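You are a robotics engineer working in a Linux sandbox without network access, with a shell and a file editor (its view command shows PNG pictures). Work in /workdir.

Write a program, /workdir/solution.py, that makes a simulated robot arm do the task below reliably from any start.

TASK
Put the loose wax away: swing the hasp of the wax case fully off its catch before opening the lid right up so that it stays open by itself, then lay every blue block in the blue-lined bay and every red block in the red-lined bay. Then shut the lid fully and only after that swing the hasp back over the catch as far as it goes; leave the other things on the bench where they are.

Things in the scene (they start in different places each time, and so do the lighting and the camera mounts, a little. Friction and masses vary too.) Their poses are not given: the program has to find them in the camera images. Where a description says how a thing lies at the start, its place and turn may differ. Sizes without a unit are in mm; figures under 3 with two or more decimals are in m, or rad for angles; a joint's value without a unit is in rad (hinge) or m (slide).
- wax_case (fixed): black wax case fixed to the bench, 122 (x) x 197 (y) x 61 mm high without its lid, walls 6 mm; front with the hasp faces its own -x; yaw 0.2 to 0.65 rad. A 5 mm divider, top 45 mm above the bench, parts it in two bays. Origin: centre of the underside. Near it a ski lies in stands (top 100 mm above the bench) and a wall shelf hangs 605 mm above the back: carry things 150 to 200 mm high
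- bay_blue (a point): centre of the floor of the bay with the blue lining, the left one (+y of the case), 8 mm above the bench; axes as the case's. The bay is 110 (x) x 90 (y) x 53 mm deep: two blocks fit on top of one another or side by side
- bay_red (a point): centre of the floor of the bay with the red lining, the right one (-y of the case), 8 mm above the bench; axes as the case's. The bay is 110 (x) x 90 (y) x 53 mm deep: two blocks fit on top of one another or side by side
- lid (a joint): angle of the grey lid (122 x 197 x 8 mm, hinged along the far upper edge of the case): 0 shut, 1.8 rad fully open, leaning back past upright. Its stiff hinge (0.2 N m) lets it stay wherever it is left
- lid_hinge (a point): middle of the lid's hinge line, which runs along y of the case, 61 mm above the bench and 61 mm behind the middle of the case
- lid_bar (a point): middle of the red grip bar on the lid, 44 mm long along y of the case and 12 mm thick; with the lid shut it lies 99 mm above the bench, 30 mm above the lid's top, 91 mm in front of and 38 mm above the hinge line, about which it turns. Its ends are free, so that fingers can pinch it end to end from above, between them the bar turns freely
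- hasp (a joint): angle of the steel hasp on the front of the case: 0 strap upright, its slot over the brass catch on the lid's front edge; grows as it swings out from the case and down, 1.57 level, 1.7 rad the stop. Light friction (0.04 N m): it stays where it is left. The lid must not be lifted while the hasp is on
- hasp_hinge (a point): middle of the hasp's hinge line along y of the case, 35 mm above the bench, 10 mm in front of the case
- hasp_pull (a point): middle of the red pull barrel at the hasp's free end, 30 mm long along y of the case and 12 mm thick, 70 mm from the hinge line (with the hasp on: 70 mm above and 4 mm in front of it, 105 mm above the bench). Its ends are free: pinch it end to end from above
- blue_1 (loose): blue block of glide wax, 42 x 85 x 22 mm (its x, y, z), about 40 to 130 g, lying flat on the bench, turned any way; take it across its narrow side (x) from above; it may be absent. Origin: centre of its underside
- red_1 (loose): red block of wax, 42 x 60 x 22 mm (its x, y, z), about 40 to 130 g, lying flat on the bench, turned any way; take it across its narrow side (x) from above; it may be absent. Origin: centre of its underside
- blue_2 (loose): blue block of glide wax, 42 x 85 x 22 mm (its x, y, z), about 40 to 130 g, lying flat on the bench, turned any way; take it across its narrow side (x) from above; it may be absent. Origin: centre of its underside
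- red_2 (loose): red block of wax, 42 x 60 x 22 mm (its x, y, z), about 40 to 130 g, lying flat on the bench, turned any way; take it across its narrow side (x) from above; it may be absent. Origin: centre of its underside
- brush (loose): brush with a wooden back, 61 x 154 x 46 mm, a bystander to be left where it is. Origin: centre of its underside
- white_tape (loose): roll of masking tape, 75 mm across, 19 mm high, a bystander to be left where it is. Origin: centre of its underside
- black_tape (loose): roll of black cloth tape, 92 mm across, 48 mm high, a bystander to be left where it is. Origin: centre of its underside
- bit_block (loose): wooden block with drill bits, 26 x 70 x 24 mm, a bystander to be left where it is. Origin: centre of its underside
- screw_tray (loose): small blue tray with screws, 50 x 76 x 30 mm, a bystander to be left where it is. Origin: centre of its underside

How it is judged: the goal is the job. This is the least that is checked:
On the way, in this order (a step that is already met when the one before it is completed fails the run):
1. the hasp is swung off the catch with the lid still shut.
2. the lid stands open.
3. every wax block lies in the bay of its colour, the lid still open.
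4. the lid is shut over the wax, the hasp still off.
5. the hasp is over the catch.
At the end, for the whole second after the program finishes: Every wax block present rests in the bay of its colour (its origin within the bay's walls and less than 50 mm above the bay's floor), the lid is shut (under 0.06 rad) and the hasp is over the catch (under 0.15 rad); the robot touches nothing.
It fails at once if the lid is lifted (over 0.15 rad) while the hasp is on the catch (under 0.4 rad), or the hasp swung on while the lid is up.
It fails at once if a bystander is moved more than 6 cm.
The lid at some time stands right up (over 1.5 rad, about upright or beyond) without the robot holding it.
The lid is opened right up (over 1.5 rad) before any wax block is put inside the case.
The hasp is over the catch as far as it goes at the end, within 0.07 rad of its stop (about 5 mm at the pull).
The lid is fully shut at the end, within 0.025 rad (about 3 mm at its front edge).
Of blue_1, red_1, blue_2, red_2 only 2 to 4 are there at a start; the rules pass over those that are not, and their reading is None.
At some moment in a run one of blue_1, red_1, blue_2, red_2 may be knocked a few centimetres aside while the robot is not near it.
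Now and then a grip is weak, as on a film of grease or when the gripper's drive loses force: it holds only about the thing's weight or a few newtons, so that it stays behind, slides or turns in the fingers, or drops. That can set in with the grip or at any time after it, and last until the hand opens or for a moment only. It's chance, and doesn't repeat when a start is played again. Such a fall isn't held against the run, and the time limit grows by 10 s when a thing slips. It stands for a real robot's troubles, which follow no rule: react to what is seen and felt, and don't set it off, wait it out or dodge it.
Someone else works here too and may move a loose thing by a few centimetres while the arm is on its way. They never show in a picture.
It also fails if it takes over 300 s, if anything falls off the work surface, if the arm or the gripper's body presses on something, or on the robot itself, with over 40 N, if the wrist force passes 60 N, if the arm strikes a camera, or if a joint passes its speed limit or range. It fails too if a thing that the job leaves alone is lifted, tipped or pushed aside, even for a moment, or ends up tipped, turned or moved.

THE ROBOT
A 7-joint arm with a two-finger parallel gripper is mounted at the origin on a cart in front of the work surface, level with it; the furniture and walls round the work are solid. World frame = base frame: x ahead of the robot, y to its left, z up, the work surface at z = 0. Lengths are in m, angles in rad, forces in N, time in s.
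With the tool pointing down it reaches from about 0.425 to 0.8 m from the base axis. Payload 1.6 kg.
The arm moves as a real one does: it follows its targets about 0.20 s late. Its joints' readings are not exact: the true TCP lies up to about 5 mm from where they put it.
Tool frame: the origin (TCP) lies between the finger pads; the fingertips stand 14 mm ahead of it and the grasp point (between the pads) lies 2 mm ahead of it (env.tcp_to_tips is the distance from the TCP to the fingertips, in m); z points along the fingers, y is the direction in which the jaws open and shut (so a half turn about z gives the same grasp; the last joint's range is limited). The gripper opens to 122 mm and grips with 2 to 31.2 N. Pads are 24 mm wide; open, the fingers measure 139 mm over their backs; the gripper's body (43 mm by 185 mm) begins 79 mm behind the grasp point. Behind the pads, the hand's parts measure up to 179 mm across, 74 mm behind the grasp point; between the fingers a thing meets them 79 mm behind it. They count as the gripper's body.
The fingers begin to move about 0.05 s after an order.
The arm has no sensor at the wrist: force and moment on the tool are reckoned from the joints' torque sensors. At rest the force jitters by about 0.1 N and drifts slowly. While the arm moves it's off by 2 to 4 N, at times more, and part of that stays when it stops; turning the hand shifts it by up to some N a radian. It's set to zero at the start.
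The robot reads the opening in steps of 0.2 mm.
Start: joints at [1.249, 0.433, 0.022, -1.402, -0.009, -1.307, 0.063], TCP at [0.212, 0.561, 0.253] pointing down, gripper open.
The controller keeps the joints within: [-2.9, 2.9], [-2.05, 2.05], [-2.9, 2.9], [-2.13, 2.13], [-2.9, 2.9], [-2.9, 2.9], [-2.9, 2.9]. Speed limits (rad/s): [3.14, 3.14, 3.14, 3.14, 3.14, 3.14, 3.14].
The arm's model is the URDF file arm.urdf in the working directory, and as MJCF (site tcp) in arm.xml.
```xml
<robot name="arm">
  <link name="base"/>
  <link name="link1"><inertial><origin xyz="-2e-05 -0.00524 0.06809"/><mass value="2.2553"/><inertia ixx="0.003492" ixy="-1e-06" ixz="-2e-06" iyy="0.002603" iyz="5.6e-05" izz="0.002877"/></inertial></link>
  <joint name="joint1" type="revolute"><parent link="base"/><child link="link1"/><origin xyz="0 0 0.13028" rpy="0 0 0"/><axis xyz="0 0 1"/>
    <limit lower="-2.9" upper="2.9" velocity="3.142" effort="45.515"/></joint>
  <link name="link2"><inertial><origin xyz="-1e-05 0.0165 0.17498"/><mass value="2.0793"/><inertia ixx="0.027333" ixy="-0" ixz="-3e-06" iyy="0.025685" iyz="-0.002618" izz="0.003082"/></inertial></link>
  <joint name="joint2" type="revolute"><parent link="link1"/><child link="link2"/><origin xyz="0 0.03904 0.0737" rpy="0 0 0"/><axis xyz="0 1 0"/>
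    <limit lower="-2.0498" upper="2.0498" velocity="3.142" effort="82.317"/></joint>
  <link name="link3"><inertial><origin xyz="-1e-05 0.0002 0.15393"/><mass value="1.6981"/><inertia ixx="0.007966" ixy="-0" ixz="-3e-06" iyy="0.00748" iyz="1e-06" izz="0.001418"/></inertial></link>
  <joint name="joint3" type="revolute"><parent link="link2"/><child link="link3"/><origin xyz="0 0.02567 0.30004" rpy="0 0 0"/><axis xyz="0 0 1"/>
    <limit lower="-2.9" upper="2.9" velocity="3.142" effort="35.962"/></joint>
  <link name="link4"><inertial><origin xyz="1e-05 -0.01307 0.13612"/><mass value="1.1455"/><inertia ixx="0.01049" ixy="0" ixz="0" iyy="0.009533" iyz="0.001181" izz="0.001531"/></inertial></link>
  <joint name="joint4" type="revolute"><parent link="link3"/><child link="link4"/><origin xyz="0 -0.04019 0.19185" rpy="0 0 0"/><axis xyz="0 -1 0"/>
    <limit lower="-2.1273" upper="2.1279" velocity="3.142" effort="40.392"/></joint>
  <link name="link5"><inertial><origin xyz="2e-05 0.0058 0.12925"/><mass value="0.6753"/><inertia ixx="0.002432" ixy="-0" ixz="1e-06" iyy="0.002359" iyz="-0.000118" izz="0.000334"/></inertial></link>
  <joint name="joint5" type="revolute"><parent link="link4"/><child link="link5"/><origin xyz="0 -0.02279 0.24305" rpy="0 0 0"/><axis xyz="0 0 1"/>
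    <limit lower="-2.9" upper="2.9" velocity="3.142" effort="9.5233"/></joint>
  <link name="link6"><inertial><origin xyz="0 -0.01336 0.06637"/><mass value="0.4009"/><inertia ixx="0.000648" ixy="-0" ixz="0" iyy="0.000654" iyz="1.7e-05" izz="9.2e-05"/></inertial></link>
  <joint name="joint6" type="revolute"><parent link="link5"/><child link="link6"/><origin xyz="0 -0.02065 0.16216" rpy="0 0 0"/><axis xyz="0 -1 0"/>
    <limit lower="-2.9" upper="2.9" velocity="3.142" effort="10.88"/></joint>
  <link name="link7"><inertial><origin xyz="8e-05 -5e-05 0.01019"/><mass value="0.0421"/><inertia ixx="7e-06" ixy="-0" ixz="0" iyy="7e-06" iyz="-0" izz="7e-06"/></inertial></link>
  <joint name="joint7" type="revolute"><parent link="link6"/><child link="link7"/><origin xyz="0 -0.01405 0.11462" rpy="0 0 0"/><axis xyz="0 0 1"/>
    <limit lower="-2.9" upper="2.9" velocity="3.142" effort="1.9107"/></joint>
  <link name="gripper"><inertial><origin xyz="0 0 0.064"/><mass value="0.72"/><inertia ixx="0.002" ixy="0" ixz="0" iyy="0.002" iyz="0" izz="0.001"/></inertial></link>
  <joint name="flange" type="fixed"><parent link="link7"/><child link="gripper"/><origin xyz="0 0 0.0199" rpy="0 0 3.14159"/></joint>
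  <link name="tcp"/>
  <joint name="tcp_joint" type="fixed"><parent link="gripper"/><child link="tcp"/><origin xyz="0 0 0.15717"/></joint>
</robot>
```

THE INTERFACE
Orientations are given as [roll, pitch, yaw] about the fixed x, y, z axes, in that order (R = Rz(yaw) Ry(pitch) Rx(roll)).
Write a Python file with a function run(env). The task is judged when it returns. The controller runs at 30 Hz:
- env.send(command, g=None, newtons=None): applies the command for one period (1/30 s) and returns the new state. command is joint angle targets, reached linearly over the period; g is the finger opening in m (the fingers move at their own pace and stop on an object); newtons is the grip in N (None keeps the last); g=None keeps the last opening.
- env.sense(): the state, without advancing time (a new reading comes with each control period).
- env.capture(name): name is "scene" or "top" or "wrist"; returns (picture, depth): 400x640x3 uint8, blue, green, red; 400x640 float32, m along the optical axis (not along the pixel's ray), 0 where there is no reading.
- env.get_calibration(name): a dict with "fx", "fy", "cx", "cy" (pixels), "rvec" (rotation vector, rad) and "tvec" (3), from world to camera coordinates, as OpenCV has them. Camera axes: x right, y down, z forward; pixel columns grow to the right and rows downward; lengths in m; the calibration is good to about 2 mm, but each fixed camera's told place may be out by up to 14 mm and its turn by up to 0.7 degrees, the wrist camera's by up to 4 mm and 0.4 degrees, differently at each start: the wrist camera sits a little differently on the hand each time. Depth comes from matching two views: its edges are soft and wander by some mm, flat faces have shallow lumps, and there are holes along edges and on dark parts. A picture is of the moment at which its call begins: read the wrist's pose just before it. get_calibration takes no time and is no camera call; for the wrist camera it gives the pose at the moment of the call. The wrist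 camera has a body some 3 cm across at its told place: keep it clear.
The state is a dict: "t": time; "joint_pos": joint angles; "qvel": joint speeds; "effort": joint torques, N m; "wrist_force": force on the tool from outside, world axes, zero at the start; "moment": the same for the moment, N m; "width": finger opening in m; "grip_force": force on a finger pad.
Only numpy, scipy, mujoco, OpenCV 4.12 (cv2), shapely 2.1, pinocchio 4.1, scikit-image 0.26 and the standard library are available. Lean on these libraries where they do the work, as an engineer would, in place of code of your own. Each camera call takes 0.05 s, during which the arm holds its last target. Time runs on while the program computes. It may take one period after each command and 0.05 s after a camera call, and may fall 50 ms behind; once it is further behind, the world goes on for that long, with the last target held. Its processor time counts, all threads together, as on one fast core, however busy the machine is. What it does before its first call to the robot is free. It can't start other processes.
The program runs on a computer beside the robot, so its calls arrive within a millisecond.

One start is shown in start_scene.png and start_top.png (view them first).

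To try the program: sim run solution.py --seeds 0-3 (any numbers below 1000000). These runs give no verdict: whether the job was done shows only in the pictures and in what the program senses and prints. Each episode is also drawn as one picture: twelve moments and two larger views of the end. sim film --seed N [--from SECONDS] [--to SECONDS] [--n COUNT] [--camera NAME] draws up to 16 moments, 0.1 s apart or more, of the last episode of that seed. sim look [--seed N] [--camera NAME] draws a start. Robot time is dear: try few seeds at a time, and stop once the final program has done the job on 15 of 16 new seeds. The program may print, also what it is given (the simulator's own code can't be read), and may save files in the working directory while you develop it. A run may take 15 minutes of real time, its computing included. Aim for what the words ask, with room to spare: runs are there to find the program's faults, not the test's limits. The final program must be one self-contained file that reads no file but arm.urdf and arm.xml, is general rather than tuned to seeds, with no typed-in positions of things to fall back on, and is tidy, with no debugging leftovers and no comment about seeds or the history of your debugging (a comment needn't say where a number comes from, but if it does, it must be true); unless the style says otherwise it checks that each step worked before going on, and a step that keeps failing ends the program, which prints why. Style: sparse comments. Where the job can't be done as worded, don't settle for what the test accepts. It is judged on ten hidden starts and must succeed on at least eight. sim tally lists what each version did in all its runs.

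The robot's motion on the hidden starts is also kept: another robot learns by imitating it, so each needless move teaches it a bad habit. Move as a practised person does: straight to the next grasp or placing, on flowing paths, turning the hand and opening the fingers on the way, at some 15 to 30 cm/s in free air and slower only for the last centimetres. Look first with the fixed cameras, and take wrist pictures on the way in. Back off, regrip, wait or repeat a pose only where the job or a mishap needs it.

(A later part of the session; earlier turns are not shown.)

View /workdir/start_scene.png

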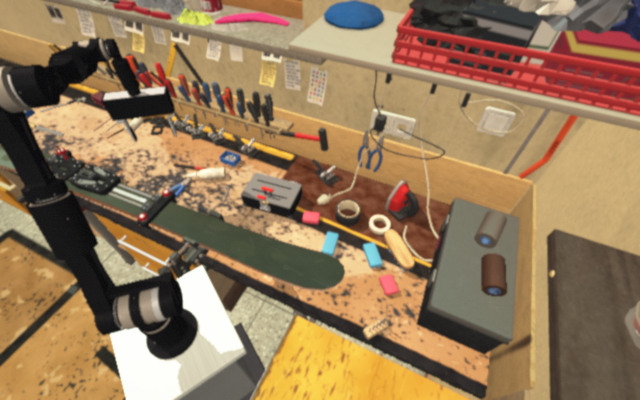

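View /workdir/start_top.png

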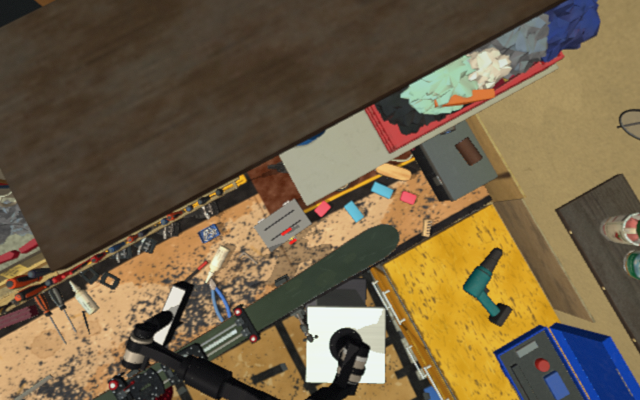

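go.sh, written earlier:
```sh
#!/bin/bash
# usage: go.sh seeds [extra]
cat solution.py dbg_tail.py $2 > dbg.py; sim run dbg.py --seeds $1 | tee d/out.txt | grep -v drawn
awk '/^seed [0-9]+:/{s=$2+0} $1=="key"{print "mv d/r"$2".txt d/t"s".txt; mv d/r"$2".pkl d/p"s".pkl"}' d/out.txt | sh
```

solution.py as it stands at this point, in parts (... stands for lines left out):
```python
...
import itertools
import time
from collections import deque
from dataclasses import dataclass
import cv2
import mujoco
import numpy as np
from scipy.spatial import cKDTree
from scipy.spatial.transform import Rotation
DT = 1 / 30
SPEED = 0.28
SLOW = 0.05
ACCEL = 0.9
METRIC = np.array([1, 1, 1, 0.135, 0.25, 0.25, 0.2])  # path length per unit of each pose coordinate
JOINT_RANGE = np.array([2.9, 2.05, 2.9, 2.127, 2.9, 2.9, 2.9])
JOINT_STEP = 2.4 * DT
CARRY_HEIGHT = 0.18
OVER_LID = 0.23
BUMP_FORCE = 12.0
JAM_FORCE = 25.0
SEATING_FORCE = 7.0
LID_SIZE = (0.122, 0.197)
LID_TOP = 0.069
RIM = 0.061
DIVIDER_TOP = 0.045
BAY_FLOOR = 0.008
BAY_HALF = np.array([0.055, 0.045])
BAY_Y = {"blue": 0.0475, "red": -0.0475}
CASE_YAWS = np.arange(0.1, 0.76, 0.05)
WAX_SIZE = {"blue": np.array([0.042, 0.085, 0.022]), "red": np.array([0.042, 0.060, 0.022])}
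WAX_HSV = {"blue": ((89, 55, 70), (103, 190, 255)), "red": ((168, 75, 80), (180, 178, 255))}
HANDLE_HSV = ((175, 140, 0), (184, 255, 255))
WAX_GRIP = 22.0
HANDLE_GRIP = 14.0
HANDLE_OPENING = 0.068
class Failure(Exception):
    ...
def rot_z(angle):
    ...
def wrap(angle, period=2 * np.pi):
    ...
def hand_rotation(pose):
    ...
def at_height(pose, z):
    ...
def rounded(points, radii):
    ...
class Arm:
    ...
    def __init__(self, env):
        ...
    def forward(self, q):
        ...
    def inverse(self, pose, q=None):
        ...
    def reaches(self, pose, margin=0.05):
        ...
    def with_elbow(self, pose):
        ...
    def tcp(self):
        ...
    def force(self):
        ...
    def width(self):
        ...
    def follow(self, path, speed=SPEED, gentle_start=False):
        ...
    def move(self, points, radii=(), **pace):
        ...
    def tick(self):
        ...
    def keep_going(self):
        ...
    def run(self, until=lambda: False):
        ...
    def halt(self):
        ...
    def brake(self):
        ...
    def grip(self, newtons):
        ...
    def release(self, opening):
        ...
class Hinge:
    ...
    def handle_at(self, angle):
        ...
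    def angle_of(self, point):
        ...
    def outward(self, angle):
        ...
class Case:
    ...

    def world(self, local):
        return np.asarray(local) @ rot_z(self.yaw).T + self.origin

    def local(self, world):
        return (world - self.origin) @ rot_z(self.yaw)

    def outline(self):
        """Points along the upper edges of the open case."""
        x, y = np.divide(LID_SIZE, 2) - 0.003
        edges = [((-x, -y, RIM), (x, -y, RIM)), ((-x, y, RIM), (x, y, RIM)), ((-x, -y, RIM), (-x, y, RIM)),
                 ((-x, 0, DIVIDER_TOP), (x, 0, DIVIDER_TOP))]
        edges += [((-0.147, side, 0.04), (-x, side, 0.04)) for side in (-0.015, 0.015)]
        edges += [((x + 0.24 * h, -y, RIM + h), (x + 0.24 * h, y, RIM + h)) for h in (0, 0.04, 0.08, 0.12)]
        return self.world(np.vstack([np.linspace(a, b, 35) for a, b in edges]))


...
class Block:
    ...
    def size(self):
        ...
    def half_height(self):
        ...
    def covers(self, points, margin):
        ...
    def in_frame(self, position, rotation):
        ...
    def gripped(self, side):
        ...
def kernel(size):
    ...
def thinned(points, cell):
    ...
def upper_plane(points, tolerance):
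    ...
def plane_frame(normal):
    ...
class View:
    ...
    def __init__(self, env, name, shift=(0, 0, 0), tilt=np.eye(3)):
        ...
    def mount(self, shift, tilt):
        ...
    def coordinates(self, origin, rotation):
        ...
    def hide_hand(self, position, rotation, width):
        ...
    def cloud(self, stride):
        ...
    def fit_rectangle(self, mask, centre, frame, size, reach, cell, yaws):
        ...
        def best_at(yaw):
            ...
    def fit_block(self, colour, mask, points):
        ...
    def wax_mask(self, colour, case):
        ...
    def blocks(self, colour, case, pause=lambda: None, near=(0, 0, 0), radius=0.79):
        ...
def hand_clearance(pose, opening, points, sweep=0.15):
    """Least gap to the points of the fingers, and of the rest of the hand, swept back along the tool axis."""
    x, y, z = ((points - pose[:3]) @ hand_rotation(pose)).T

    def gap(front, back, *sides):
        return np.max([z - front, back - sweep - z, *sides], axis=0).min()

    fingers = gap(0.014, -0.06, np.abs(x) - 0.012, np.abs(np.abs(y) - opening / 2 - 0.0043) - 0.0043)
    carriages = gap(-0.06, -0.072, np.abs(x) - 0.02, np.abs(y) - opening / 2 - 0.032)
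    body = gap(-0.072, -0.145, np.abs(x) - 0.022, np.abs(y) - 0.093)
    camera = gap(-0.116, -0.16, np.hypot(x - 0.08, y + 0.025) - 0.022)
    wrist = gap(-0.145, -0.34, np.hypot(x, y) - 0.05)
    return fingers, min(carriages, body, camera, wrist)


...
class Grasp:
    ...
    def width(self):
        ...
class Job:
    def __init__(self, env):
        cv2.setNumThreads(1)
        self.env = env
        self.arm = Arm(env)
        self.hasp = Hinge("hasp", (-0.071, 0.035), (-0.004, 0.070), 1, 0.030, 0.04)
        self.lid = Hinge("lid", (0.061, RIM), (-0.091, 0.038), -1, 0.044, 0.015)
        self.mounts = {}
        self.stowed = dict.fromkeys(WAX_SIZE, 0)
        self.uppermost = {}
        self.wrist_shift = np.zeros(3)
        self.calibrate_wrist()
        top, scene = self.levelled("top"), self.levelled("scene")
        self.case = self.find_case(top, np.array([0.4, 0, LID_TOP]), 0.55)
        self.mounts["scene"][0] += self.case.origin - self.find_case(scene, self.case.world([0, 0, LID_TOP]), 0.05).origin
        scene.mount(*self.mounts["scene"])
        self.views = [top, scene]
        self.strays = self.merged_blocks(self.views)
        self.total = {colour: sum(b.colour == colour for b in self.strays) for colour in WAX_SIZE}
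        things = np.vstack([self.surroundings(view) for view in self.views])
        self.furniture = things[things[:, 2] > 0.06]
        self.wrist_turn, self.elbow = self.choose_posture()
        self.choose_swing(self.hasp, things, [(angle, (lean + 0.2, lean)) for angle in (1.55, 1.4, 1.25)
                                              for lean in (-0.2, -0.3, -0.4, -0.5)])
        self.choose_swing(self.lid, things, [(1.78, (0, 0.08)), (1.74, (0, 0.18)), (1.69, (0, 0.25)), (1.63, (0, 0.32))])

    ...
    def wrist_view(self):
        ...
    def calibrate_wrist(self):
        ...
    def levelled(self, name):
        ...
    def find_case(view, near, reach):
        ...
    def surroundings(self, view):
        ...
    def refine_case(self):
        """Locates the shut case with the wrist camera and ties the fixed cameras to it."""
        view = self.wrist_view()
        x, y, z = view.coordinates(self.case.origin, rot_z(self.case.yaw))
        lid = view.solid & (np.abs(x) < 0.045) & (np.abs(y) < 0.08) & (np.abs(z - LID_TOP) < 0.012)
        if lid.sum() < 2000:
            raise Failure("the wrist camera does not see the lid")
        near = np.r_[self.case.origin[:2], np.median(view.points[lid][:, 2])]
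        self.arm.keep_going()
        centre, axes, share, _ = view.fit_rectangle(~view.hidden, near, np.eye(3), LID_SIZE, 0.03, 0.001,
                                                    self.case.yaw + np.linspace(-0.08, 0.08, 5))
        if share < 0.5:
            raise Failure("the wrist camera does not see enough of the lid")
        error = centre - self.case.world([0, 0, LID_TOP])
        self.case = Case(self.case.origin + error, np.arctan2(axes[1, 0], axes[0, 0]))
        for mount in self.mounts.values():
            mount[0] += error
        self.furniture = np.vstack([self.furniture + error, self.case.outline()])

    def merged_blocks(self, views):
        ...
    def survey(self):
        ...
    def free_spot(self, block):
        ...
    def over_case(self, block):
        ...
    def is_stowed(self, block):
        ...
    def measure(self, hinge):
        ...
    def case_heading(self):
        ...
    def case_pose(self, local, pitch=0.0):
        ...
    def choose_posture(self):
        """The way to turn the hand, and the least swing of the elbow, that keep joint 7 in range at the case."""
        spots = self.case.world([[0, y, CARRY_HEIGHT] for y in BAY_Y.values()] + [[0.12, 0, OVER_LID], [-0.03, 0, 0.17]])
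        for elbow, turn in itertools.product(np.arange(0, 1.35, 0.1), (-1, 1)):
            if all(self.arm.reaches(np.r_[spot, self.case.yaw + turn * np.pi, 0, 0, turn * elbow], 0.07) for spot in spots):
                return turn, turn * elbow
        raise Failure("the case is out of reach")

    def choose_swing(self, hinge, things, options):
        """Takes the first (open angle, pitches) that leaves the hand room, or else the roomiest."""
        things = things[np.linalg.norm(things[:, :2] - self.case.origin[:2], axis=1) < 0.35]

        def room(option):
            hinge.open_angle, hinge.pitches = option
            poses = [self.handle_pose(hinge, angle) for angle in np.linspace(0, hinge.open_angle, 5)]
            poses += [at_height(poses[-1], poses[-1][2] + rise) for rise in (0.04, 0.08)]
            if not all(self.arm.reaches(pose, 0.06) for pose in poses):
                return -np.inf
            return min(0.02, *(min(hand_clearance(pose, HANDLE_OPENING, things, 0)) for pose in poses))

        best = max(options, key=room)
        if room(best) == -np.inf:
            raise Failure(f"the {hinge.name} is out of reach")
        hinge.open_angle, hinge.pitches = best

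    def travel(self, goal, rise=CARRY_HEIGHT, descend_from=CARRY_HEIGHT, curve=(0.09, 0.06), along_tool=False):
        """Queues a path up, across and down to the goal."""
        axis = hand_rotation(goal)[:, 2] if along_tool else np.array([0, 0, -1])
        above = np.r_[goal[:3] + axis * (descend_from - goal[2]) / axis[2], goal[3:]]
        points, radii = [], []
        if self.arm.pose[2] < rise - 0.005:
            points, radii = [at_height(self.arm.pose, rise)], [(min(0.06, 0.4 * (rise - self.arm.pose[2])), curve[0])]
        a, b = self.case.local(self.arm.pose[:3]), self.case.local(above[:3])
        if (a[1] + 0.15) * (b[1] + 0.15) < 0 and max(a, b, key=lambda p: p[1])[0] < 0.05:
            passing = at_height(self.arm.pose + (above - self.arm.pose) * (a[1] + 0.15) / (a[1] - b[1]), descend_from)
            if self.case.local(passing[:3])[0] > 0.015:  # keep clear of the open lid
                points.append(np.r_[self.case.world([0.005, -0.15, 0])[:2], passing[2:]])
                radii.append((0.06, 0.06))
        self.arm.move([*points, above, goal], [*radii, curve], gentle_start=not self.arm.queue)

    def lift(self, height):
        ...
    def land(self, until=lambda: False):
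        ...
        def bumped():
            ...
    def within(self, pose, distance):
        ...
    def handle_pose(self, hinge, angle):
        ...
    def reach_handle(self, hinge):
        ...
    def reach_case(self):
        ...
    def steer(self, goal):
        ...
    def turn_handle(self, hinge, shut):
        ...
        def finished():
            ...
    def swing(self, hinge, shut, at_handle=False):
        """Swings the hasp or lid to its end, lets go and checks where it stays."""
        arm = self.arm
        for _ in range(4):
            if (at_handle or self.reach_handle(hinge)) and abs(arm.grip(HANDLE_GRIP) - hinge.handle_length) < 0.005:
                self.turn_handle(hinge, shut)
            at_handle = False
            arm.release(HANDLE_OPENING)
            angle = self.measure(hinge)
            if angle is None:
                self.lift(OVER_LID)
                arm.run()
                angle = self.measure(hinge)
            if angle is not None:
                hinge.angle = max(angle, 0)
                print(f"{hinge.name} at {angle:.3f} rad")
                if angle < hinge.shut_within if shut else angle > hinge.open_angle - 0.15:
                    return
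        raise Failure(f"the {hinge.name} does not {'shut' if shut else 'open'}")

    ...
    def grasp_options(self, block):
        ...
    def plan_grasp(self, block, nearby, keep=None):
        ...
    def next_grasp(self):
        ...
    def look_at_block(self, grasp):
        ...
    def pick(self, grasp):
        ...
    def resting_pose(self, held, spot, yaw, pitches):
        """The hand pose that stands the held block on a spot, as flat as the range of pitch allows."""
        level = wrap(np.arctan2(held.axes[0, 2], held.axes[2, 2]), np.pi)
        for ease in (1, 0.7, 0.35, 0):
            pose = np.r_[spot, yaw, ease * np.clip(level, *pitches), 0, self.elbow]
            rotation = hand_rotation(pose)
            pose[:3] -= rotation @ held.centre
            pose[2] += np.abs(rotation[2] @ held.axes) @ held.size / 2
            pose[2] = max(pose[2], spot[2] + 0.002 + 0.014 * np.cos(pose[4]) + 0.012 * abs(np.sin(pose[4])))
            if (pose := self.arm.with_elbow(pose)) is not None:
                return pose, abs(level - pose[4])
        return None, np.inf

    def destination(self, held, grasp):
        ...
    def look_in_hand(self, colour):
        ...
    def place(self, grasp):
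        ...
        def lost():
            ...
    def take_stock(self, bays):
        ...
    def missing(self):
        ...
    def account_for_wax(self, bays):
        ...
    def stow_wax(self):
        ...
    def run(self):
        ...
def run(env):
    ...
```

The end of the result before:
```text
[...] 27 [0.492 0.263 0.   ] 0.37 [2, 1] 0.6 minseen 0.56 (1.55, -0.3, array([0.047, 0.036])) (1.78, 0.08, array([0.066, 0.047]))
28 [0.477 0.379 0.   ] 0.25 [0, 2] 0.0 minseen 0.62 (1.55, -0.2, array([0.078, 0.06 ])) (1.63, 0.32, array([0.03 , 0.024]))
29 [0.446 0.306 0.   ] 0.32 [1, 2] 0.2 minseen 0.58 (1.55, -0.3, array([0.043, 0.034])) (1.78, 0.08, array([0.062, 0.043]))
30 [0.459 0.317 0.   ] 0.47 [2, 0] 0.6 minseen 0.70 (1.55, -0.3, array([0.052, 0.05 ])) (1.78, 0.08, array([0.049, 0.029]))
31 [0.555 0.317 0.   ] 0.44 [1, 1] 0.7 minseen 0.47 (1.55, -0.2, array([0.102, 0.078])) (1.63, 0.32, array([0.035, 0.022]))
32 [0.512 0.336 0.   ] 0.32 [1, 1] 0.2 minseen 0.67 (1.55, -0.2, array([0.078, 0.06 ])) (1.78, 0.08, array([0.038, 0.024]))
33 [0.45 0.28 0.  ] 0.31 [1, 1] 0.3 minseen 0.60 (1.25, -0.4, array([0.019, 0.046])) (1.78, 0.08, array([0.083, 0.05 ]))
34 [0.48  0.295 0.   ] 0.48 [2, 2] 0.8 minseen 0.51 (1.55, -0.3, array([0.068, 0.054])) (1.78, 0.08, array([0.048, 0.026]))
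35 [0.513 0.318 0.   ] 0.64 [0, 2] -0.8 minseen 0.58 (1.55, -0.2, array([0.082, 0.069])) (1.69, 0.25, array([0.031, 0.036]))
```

```bash
cd /workdir; python - <<'E'
exec(open('ed.py').read())
R("    wrist = gap(-0.145, -0.34, np.hypot(x, y) - 0.05)\n    return fingers, min(carriages, body, camera, wrist)","    flange = gap(-0.145, -0.24, np.hypot(x, y) - 0.035)\n    wrist = gap(-0.24, -0.34, np.hypot(x, y) - 0.05)\n    return fingers, min(carriages, body, camera, flange, wrist)")
B("        self.choose_swing(self.hasp","    # Seeing",'''        self.choose_swing(self.hasp, things, 0.012, [(angle, (lean + 0.2, lean)) for angle in (1.55, 1.42)
                                                     for lean in (-0.2, -0.3, -0.4, -0.5)])
        self.choose_swing(self.lid, things, 0.018, [(1.78, (0, 0.08)), (1.74, (0, 0.18)),
                                                    (1.69, (0, 0.25)), (1.64, (0, 0.31))])

''')
R("hinge, things, options)","hinge, things, enough, options)");R("min(0.02, *(min","min(enough, *(min")
R("def outline(self):","def outline(self, lid_angle):")
R("        edges += [((x + 0.24 * h, -y, RIM + h), (x + 0.24 * h, y, RIM + h)) for h in (0, 0.04, 0.08, 0.12)]",
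"""        for radius in np.linspace(0, LID_SIZE[0], 6):
            lid_x, lid_z = x - radius * np.cos(lid_angle), RIM + radius * np.sin(lid_angle)
            edges.append(((lid_x, -y, lid_z), (lid_x, y, lid_z)))""")
R("self.case.outline()","self.case.outline(self.lid.open_angle)")
R('''            if (pose := self.arm.with_elbow(pose)) is not None:
''','''            roomy = ease == 0 or hand_clearance(pose, 0.06, self.furniture)[1] > 0.012
            if roomy and (pose := self.arm.with_elbow(pose)) is not None:
''')
R("[0] > 0.015:  #","[0] > -0.025:  #");R("[0.005, -0.15, 0]","[-0.025, -0.15, 0]")
R("angle > hinge.open_angle - 0.15","angle > hinge.open_angle - 0.08")
W()
E
time ./go.sh 3,8,9,14,18,24,33,35; ls pics
```

```text
seed 3: ran (36.05 s, 0.05 s of it while the program computed)
  peaks (forces smoothed over 0.04 s; joint_speed as a share of its limit): {'wrist_N': 9.79, 'joint_speed': 0.43}; upsets: ['blue_1 was moved 25 mm at 11.3 s']
  printed:
    hasp at 1.420 rad
    lid at 1.788 rad
    in the case: 2 blue, 0 red
    lid at 0.002 rad
    hasp at -0.030 rad
    DONE
    key 131714
seed 8: ran (54.37 s, 0.08 s of it while the program computed)
  peaks (forces smoothed over 0.04 s; joint_speed as a share of its limit): {'wrist_N': 11.13, 'joint_speed': 0.54}; upsets: ['red_2 knocked at 17.2 s', 'blue_1 was moved 16 mm at 19.8 s']
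  printed:
    hasp at 1.530 rad
    lid at 1.647 rad
    the red block has shifted in the fingers
    the blue block has shifted in the fingers
    in the case: 2 blue, 2 red
    lid at 0.002 rad
    hasp at -0.030 rad
    DONE
    key 133741
seed 9: ran (55.92 s, 0.08 s of it while the program computed)
  peaks (forces smoothed over 0.04 s; joint_speed as a share of its limit): {'wrist_N': 11.15, 'joint_speed': 0.5}; upsets: ['blue_1 was moved 22 mm at 12.1 s', 'red_2 knocked at 43.2 s']
  printed:
    hasp at 1.560 rad
    lid at 1.662 rad
    the red block has shifted in the fingers
    the red block has slipped out of the fingers
    in the case: 2 blue, 2 red
    lid at 0.001 rad
    hasp at -0.050 rad
    DONE
    key 148410
seed 14: ran (41.63 s, 0.05 s of it while the program computed)
  peaks (forces smoothed over 0.04 s; joint_speed as a share of its limit): {'wrist_N': 14.69, 'joint_speed': 0.43}
  printed:
    hasp at 1.560 rad
    lid at 1.742 rad
    in the case: 2 blue, 1 red
    lid at 0.005 rad
    hasp at -0.030 rad
    DONE
    key 154316
seed 18: ran (36.82 s)
  peaks (forces smoothed over 0.04 s; joint_speed as a share of its limit): {'wrist_N': 10.35, 'joint_speed': 0.58}; upsets: ['blue_2 knocked at 8.6 s', 'blue_2 was moved 35 mm at 19.3 s']
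  printed:
    hasp at 1.540 rad
    lid at 1.644 rad
    the blue block has shifted in the fingers
    in the case: 1 blue, 1 red
    lid at 0.005 rad
    hasp at -0.020 rad
    DONE
    key 157158
seed 24: ran (57.38 s, 0.05 s of it while the program computed)
  peaks (forces smoothed over 0.04 s; joint_speed as a share of its limit): {'wrist_N': 10.07, 'joint_speed': 0.52}; upsets: ['blue_1 was moved 35 mm at 11.3 s', 'red_1 knocked at 32.8 s']
  printed:
    hasp at 1.560 rad
    lid at 1.787 rad
    the blue block has slipped out of the fingers
    in the case: 2 blue, 2 red
    lid at 0.005 rad
    hasp at -0.040 rad
    DONE
    key 156264
seed 33: ran (35.65 s)
  peaks (forces smoothed over 0.04 s; joint_speed as a share of its limit): {'wrist_N': 10.29, 'joint_speed': 0.6}; upsets: ['blue_1 was moved 18 mm at 10.6 s']
  printed:
    hasp at 1.420 rad
    lid at 1.789 rad
    in the case: 1 blue, 1 red
    lid at -0.002 rad
    hasp at -0.030 rad
    DONE
    key 151842
seed 35: ran (42.08 s, 0.05 s of it while the program computed)
  peaks (forces smoothed over 0.04 s; joint_speed as a share of its limit): {'wrist_N': 10.97, 'joint_speed': 0.69}; upsets: ['red_1 was moved 22 mm at 12.1 s']
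  printed:
    hasp at 1.550 rad
    lid at 1.684 rad
    in the case: 0 blue, 2 red
    lid at 0.007 rad
    hasp at -0.020 rad
    DONE
    key 121535
8 run
film_10_2.png
film_11_2.png
film_15_0.png
film_15_1.png
film_15_3.png
film_15_5.png
film_51_14.png
film_51_18.png
film_51_24.png
film_51_3.png
film_51_33.png
film_51_35.png
film_51_8.png
film_51_9.png
film_9_5.png
part_0_5.png

real	2m13.580s
user	0m0.065s
sys	0m0.020s
```

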